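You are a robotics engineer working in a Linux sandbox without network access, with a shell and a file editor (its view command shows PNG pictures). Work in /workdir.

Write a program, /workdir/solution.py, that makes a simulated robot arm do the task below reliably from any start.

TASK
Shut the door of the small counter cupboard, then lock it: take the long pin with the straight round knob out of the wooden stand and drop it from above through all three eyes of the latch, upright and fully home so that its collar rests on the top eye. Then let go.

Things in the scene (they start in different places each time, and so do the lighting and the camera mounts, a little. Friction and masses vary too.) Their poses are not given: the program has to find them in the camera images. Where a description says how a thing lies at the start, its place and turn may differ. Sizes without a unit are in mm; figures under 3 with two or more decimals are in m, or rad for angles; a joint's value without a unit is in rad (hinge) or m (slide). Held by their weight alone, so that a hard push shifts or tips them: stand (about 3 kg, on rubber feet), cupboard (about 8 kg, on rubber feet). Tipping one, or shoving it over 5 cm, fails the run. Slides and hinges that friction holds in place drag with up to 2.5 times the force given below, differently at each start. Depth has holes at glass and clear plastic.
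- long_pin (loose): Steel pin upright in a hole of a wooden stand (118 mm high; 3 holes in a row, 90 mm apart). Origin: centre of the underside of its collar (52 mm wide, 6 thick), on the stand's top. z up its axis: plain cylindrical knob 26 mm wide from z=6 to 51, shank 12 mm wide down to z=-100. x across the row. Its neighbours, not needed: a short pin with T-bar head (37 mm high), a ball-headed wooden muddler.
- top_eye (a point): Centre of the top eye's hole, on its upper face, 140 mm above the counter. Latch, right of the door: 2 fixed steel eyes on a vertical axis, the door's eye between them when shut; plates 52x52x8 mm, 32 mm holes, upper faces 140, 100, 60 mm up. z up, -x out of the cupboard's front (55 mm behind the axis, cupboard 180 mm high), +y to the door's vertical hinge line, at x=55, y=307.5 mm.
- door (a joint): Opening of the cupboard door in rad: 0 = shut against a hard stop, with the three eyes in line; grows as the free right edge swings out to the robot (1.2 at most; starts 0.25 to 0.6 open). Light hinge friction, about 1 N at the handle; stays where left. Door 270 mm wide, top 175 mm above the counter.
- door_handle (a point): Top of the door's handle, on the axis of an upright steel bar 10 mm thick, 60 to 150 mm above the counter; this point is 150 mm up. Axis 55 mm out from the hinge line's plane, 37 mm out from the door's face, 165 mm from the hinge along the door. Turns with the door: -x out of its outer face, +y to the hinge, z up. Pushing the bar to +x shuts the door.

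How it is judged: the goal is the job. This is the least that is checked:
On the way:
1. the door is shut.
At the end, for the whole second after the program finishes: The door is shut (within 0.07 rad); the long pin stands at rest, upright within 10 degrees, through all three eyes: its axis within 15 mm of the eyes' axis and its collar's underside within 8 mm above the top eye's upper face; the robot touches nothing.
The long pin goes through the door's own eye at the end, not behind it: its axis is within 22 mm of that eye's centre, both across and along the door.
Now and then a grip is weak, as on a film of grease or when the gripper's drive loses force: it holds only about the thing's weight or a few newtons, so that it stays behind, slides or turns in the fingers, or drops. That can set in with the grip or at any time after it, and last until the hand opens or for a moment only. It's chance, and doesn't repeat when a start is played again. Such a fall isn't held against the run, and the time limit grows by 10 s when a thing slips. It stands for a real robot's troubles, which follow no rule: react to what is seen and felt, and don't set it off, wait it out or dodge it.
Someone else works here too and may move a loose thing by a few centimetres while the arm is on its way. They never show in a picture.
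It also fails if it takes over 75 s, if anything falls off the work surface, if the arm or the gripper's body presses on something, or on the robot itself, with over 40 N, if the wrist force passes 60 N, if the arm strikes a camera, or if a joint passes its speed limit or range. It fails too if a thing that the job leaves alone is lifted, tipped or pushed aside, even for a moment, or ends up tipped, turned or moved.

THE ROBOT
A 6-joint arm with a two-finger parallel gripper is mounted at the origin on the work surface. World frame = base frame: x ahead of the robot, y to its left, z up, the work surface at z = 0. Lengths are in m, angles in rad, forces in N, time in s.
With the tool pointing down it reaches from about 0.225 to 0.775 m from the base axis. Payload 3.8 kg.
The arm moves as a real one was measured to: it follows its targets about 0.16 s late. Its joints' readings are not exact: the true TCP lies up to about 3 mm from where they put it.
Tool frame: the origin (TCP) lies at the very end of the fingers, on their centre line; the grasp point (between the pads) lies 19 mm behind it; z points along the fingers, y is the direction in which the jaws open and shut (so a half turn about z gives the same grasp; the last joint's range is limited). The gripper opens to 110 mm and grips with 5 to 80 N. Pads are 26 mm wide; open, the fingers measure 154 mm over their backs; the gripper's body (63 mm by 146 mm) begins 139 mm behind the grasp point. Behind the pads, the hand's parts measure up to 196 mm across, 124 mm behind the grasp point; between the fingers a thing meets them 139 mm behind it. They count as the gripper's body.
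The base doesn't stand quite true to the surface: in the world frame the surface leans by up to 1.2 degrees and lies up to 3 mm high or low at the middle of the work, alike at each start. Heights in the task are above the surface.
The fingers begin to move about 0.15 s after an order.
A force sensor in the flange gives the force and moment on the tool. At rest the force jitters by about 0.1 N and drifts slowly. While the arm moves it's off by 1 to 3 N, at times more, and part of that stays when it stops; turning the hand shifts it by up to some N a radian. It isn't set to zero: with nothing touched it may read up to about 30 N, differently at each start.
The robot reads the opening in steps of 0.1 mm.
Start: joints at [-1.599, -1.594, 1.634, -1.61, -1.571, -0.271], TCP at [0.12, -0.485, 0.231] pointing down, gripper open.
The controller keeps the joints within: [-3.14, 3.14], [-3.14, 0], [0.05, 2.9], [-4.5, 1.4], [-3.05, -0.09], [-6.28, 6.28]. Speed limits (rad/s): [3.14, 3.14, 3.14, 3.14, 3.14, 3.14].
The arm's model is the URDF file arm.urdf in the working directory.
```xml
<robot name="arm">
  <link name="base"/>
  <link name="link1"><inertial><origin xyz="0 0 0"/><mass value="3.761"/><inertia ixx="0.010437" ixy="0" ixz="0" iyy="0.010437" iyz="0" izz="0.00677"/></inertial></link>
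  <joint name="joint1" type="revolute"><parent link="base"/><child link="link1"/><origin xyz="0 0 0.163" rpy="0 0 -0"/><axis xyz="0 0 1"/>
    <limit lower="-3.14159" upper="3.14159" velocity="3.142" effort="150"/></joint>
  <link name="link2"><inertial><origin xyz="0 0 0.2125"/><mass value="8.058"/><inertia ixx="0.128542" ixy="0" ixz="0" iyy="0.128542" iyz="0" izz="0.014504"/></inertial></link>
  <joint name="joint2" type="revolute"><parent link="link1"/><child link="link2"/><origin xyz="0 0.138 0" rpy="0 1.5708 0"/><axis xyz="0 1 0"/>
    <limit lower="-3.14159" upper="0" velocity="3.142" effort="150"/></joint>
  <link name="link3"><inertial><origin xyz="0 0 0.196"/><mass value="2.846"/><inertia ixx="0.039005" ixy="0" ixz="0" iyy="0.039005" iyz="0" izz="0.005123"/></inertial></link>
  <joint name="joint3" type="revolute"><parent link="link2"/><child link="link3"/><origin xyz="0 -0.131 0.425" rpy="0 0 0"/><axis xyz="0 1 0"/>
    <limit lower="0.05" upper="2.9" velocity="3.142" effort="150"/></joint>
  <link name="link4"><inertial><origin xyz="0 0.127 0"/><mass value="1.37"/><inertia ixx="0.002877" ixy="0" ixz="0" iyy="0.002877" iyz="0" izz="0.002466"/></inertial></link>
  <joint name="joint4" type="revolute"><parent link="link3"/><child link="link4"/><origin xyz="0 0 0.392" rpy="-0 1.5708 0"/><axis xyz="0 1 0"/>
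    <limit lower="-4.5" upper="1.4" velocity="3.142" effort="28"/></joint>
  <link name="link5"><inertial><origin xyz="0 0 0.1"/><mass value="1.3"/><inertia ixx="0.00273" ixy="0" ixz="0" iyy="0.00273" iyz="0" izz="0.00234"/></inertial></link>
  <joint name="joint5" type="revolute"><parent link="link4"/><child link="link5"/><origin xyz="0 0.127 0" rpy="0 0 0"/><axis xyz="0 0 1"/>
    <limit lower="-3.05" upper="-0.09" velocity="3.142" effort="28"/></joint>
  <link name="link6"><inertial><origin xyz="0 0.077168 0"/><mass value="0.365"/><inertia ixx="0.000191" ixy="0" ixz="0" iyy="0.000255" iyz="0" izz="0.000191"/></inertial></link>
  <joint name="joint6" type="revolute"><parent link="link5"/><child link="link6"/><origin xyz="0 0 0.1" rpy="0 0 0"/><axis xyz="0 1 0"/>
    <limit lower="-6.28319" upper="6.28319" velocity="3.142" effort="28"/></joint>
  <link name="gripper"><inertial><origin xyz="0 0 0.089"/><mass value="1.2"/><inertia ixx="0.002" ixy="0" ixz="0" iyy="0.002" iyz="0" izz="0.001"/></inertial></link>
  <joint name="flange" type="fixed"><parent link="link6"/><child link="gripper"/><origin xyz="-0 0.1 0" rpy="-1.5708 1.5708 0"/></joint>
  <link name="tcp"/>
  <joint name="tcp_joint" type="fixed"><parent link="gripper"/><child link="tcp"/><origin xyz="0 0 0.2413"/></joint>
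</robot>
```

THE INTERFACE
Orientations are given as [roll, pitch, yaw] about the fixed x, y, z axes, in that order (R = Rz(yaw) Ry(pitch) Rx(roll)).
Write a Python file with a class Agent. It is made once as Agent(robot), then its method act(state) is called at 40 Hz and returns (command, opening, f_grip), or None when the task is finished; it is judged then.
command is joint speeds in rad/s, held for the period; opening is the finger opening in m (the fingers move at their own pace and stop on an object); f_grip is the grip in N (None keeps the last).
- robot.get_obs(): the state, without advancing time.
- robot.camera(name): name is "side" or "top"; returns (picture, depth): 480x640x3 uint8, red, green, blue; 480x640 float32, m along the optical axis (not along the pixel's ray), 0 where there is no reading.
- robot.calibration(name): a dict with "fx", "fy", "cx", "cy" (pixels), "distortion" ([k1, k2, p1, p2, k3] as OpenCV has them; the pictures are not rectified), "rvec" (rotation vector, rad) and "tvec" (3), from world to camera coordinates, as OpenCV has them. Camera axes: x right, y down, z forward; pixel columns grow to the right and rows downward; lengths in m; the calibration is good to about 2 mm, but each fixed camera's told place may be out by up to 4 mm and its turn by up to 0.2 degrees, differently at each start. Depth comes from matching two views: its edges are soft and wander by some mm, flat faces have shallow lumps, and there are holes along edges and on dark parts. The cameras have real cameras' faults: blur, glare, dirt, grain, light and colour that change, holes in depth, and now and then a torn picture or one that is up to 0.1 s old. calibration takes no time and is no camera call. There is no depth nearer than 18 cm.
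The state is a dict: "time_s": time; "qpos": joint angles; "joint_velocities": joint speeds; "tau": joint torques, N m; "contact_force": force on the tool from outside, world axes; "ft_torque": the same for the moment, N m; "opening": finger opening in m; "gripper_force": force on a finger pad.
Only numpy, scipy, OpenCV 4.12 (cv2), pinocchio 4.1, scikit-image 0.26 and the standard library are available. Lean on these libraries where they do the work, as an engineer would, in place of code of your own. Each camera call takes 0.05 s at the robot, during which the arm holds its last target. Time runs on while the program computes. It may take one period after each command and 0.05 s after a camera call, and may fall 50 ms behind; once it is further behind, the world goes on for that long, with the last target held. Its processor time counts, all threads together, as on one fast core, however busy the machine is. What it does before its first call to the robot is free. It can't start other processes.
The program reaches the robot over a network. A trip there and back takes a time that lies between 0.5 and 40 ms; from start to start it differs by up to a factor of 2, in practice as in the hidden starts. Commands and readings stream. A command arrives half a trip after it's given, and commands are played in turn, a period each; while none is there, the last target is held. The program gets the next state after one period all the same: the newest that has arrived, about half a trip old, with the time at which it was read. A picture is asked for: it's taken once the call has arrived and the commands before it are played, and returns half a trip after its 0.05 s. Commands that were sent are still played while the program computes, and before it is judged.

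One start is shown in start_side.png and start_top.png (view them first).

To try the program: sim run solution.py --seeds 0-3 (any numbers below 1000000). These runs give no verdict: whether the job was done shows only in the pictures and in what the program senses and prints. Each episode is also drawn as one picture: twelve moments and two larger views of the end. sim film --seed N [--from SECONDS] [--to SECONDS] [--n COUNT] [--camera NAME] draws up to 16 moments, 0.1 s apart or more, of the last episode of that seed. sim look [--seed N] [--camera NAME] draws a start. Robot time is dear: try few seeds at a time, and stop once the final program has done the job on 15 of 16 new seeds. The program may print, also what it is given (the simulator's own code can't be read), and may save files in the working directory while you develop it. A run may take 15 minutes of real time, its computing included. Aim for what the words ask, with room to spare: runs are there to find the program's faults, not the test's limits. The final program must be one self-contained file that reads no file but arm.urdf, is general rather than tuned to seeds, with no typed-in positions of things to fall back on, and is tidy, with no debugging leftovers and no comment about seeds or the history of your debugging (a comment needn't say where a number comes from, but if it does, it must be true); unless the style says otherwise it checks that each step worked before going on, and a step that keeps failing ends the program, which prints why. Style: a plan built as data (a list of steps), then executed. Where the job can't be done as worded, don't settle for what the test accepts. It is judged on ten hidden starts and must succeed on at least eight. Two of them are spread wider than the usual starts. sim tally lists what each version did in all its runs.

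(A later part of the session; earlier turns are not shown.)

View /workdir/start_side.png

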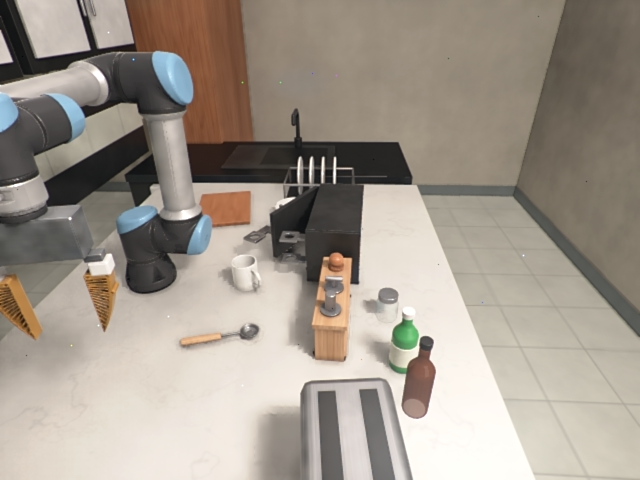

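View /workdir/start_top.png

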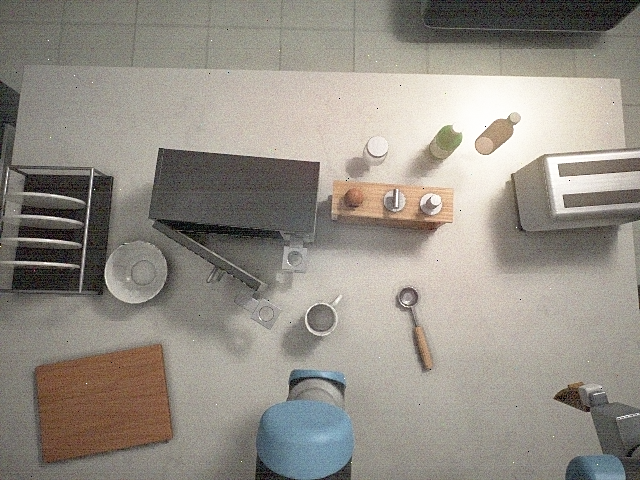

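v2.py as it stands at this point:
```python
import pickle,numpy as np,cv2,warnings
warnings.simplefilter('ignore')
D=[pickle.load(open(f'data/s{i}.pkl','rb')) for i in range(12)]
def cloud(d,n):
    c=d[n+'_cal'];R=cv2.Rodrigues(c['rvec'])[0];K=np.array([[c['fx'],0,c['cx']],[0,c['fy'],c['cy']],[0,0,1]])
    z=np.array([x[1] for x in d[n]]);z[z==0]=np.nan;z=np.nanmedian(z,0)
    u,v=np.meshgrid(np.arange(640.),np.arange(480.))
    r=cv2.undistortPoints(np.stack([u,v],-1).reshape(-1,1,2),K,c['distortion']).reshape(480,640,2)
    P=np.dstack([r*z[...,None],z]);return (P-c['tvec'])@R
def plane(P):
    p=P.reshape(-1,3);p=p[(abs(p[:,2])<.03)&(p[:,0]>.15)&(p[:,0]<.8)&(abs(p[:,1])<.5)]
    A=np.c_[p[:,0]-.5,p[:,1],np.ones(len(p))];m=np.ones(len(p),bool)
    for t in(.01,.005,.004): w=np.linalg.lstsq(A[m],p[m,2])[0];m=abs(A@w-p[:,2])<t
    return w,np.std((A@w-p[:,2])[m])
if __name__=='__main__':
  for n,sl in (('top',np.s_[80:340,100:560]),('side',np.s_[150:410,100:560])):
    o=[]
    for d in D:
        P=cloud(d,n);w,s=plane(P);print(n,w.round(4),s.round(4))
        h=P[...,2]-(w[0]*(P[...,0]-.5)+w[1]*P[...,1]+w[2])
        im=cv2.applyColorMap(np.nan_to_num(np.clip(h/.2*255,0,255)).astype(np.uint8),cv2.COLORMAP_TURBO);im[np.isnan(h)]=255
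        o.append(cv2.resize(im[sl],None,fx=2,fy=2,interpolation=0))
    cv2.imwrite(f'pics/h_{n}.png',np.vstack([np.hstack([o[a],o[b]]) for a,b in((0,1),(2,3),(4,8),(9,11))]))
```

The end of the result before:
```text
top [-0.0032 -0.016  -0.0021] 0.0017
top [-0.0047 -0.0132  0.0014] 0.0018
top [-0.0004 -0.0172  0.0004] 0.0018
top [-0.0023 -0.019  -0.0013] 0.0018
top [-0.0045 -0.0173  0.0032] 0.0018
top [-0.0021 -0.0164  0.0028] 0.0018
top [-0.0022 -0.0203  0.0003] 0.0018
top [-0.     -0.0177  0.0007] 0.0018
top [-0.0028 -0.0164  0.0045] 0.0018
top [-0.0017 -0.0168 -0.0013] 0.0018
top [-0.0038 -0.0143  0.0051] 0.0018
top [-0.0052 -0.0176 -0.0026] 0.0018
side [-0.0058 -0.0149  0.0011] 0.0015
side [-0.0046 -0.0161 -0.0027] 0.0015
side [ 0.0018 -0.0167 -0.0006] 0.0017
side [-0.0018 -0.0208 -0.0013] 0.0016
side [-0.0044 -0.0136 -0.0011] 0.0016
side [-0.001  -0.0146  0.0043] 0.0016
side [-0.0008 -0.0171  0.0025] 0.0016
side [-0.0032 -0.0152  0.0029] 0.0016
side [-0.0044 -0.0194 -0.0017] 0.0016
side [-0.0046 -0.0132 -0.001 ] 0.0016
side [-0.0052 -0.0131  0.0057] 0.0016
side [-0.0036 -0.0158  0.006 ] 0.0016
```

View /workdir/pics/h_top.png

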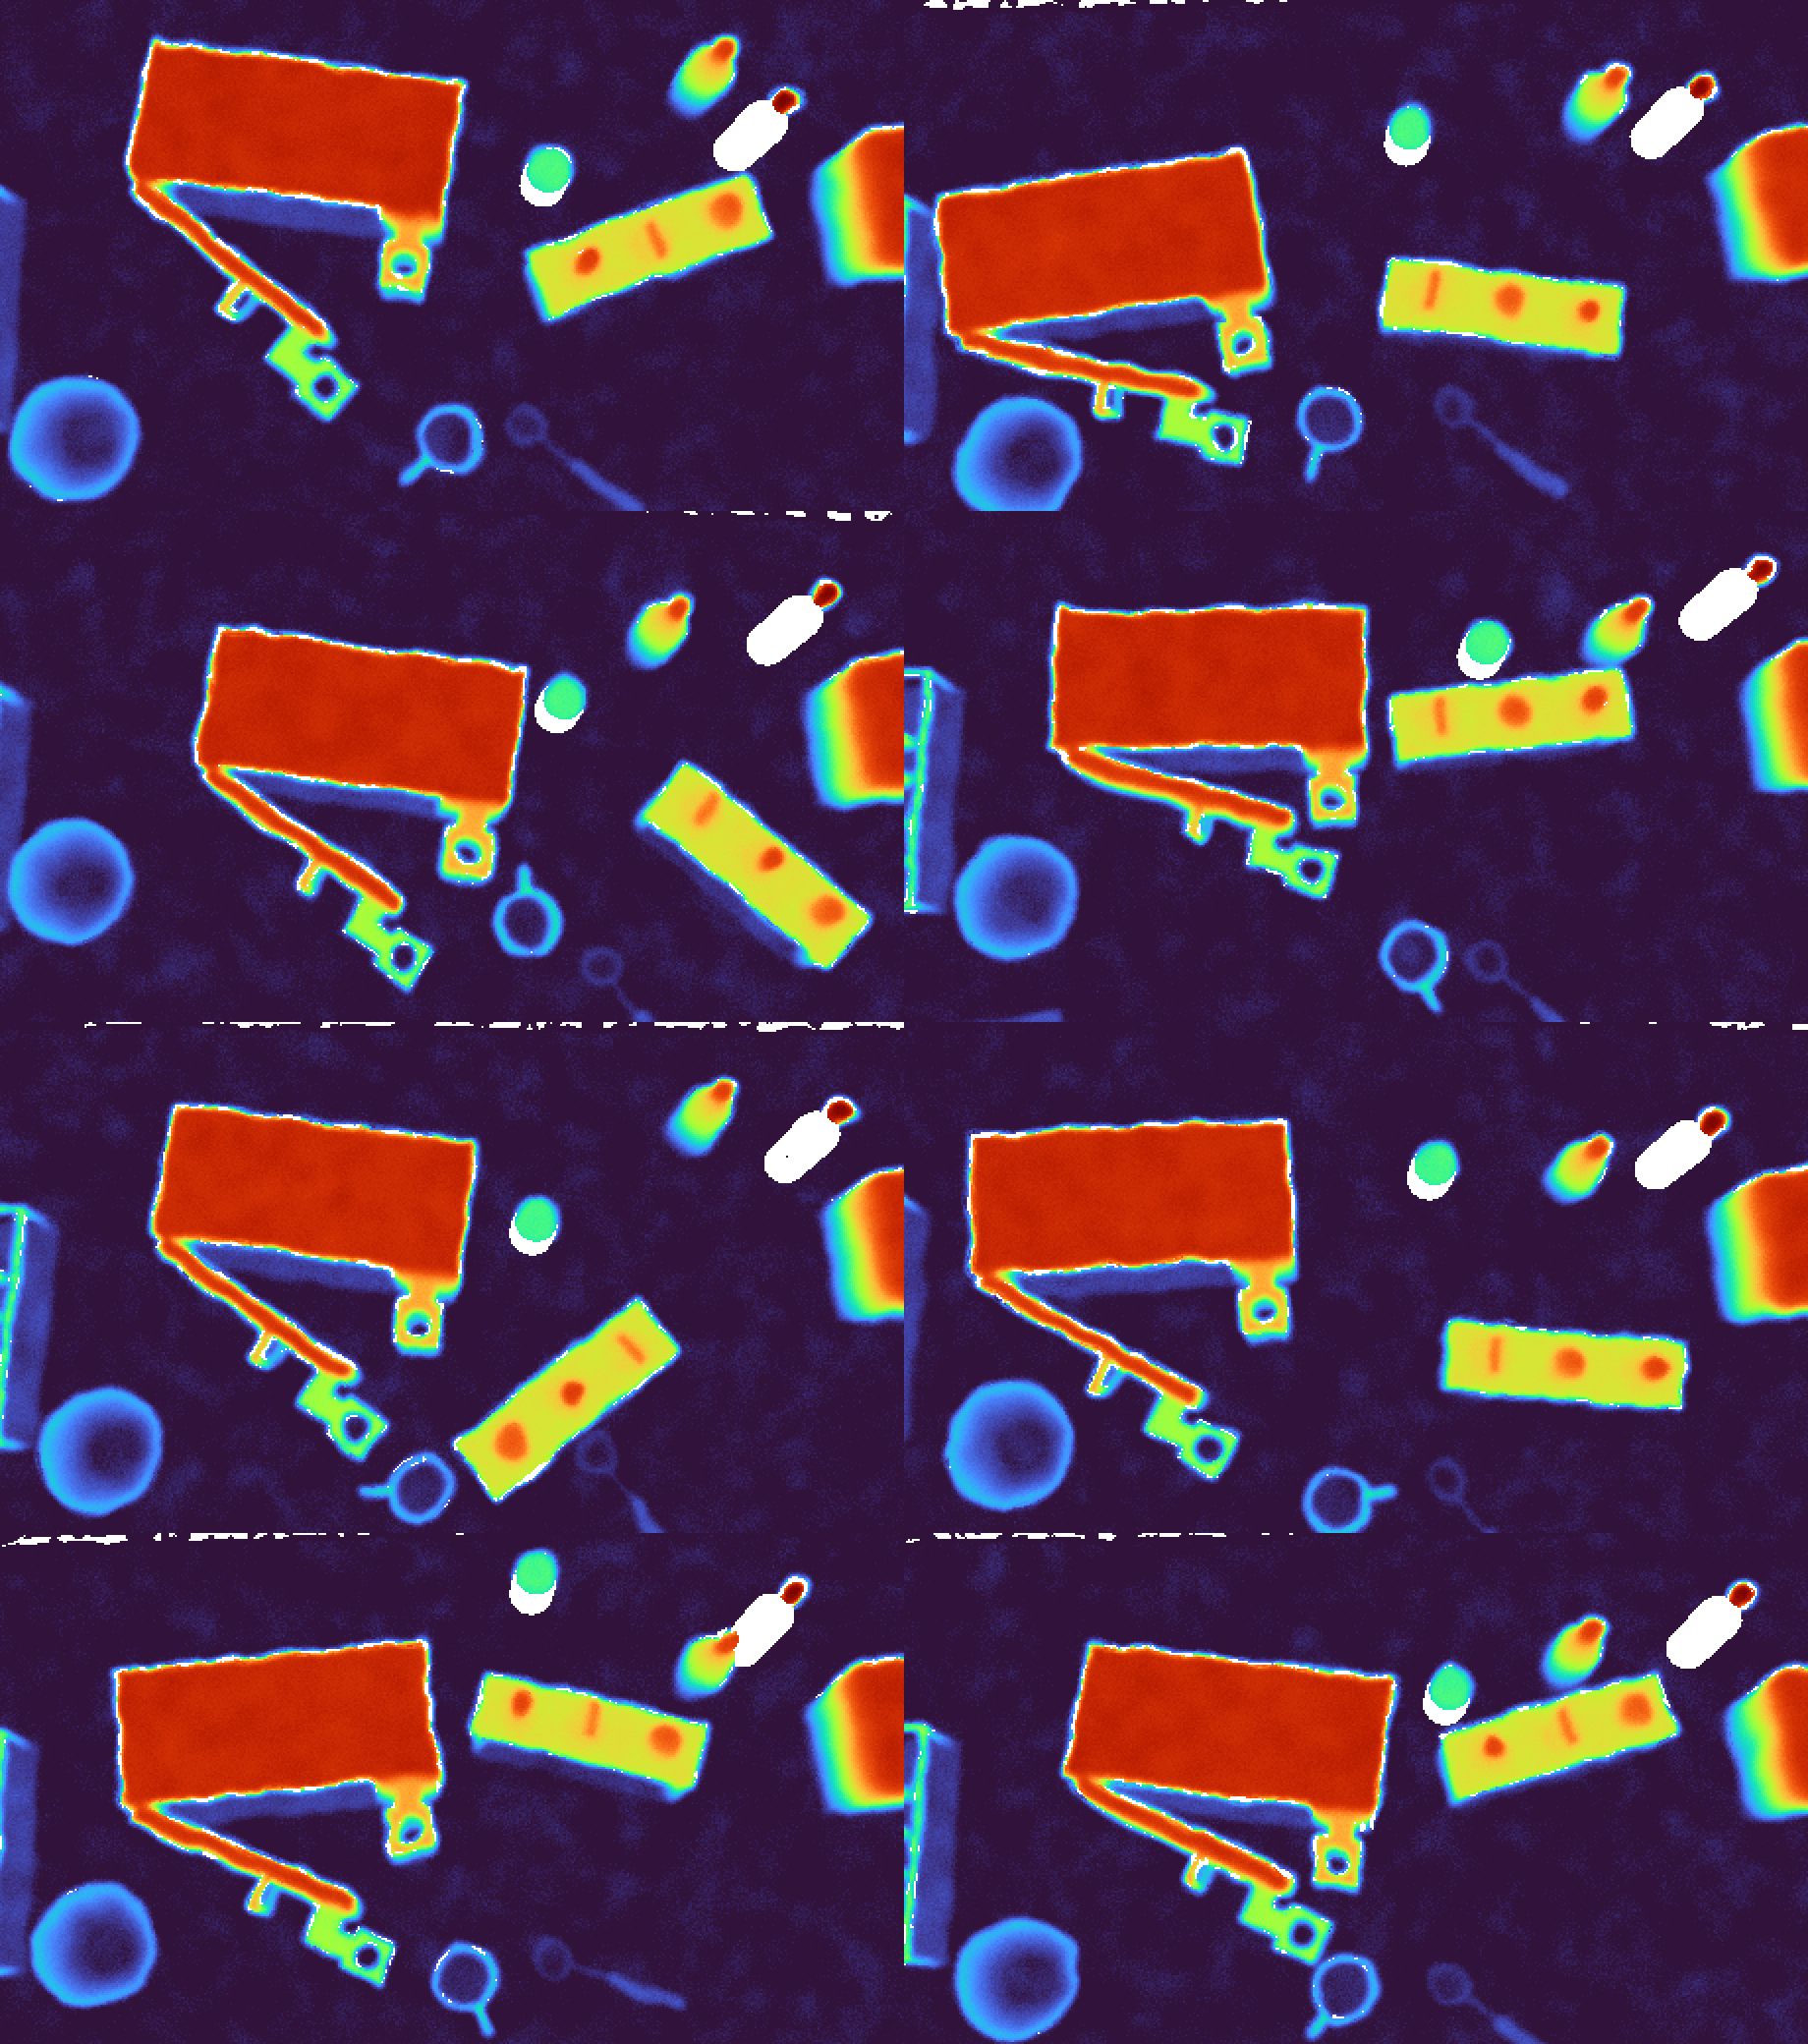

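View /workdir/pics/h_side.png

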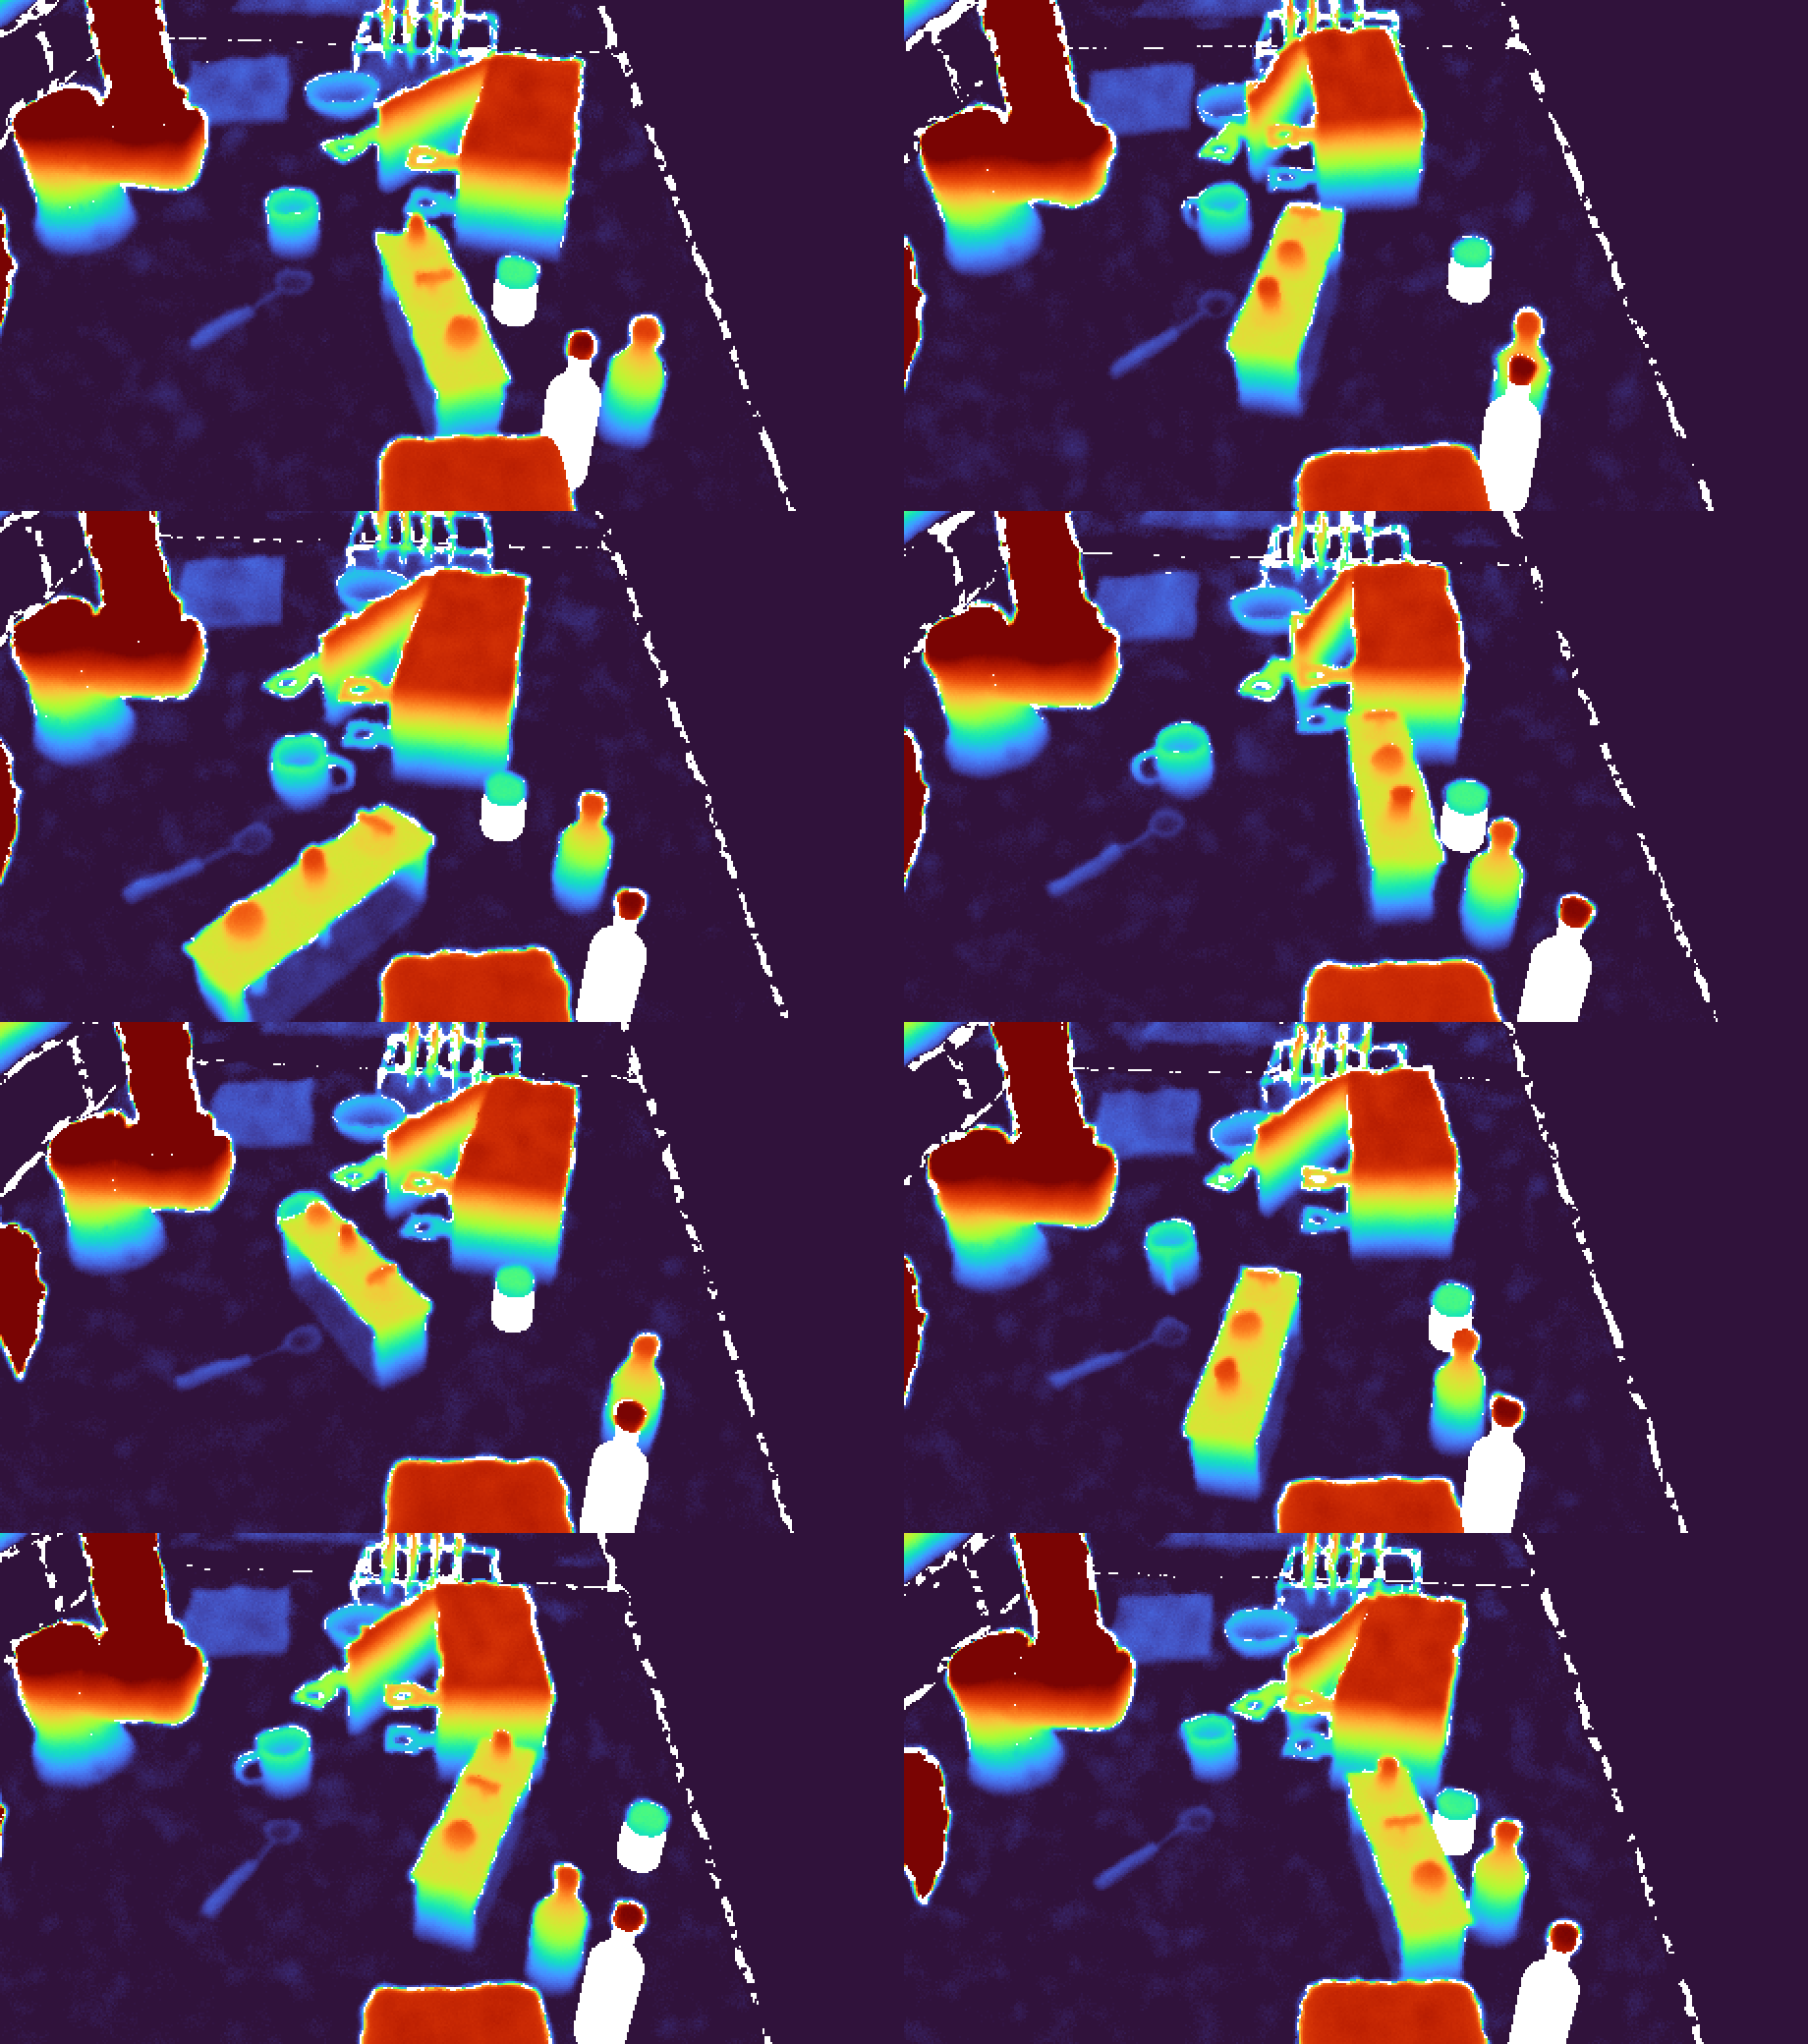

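```bash
cd /workdir; cat > v3.py <<'E'
from v2 import *
def ortho(d,n,img,w,H,c0,yaw,xs,ys):
    X,Y=np.meshgrid(xs,ys,indexing='ij');c,s=np.cos(yaw),np.sin(yaw)
    x=c0[0]+c*X-s*Y-w[0]*H;y=c0[1]+s*X+c*Y-w[1]*H;z=H+w[0]*(x-.5)+w[1]*y+w[2]
    k=d[n+'_cal'];K=np.array([[k['fx'],0,k['cx']],[0,k['fy'],k['cy']],[0,0,1]])
    uv=cv2.projectPoints(np.stack([x,y,z],-1).reshape(-1,3),k['rvec'],k['tvec'],K,k['distortion'])[0].reshape(*X.shape,2).astype('f')
    return cv2.remap(img,uv,None,cv2.INTER_CUBIC if img.ndim==3 else cv2.INTER_LINEAR)
out=[];acc={}
for i,d in enumerate(D):
    P=cloud(d,'top');w,_=plane(P);h=(P[...,2]-(w[0]*(P[...,0]-.5)+w[1]*P[...,1]+w[2])).astype('f')
    rgb=np.median([x[0] for x in d['top']],0).astype(np.uint8)[...,::-1].copy()
    xs=np.arange(.1,.95,.002);ys=np.arange(-.6,.6,.002)
    for H,lo,hi in((.18,.15,.2),(.118,.09,.18)):
        o=ortho(d,'top',h,w,H,(0,0),0,xs,ys);m=((o>lo)&(o<hi)).astype('u1')
        m=cv2.morphologyEx(m,cv2.MORPH_OPEN,cv2.getStructuringElement(2,(21,21)))
        n,l,st,_=cv2.connectedComponentsWithStats(m)
        k=max(range(1,n),key=lambda k:((l==k)&(abs(o-H)<.006)).sum())
        p=np.argwhere(l==k);(cx,cy),(a,b),t=cv2.minAreaRect(p.astype('f'))
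        if a>b:a,b,t=b,a,t+90
        t=np.radians((t+90)%180-90);c0=(xs[0]+cx*.002,ys[0]+cy*.002)
        print(i,H,np.round(c0,3),round(a*2),round(b*2),round(t,3),np.median(o[l==k]).round(4),end=' | ')
        for HH in ((.18,.14) if H==.18 else (.118,)):
            g=(np.arange(.12,-.2,-.0005),np.arange(.22,-.22,-.0005))
            acc.setdefault(HH,[]).append((ortho(d,'top',rgb,w,HH,c0,t,*g),ortho(d,'top',h,w,HH,c0,t,*g)))
    z=np.array([x[1] for x in d['top']]);print('holes',(z[0][h>.17]==0).mean().round(3))
rows=[]
for HH,a in acc.items():
    r=[a[10][0],np.mean([x[0] for x in a],0).astype('u1'),cv2.applyColorMap(np.nan_to_num(np.clip(np.nanmean([x[1] for x in a],0)/.2*255,0,255)).astype('u1'),cv2.COLORMAP_TURBO)]
    for im in r: im[::40,::4]=(0,0,255);im[::4,::40]=(0,0,255);cv2.circle(im,(440,240),4,(0,255,0))
    rows.append(np.hstack(r[1:]))
cv2.imwrite('pics/o.png',np.vstack(rows))
E
python3 v3.py
```

View /workdir/pics/o.png

```text
0 0.18 [0.688 0.159] 168 358 -0.162 0.1805 | 0 0.118 [ 0.569 -0.254] 80 281 0.335 0.1194 | holes 0.03
1 0.18 [0.56  0.284] 165 360 0.113 0.1792 | 1 0.118 [ 0.489 -0.181] 80 277 -0.151 0.1186 | holes 0.033
2 0.18 [0.605 0.088] 164 356 -0.14 0.1801 | 2 0.118 [ 0.447 -0.383] 82 276 -0.707 0.1192 | holes 0.03
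3 0.18 [0.626 0.178] 168 356 0.0 0.18 | 3 0.118 [ 0.604 -0.171] 80 263 0.134 0.1198 | holes 0.04
4 0.18 [0.644 0.16 ] 165 357 -0.137 0.179 | 4 0.118 [ 0.415 -0.14 ] 77 273 0.683 0.1182 | holes 0.029
5 0.18 [0.63  0.111] 166 355 -0.068 0.179 | 5 0.118 [ 0.556 -0.271] 80 278 -0.21 0.1179 | holes 0.03
6 0.18 [0.619 0.07 ] 164 358 -0.043 0.1796 | 6 0.118 [ 0.452 -0.343] 80 280 -0.414 0.1191 | holes 0.031
7 0.18 [0.65  0.258] 168 362 -0.083 0.1794 | 7 0.118 [ 0.552 -0.242] 81 280 -0.041 0.119 | holes 0.031
8 0.18 [0.63  0.234] 164 357 0.056 0.1794 | 8 0.118 [ 0.456 -0.274] 79 276 -0.062 0.1184 | holes 0.036
9 0.18 [0.632 0.189] 164 359 0.075 0.1796 | 9 0.118 [ 0.632 -0.184] 80 275 -0.276 0.1191 | holes 0.031
10 0.18 [0.672 0.184] 163 358 -0.124 0.1788 | 10 0.118 [ 0.458 -0.271] 78 275 -0.028 0.1186 | holes 0.035
11 0.18 [0.613 0.147] 164 357 -0.145 0.18 | 11 0.118 [ 0.618 -0.246] 81 280 0.274 0.1188 | holes 0.032
```

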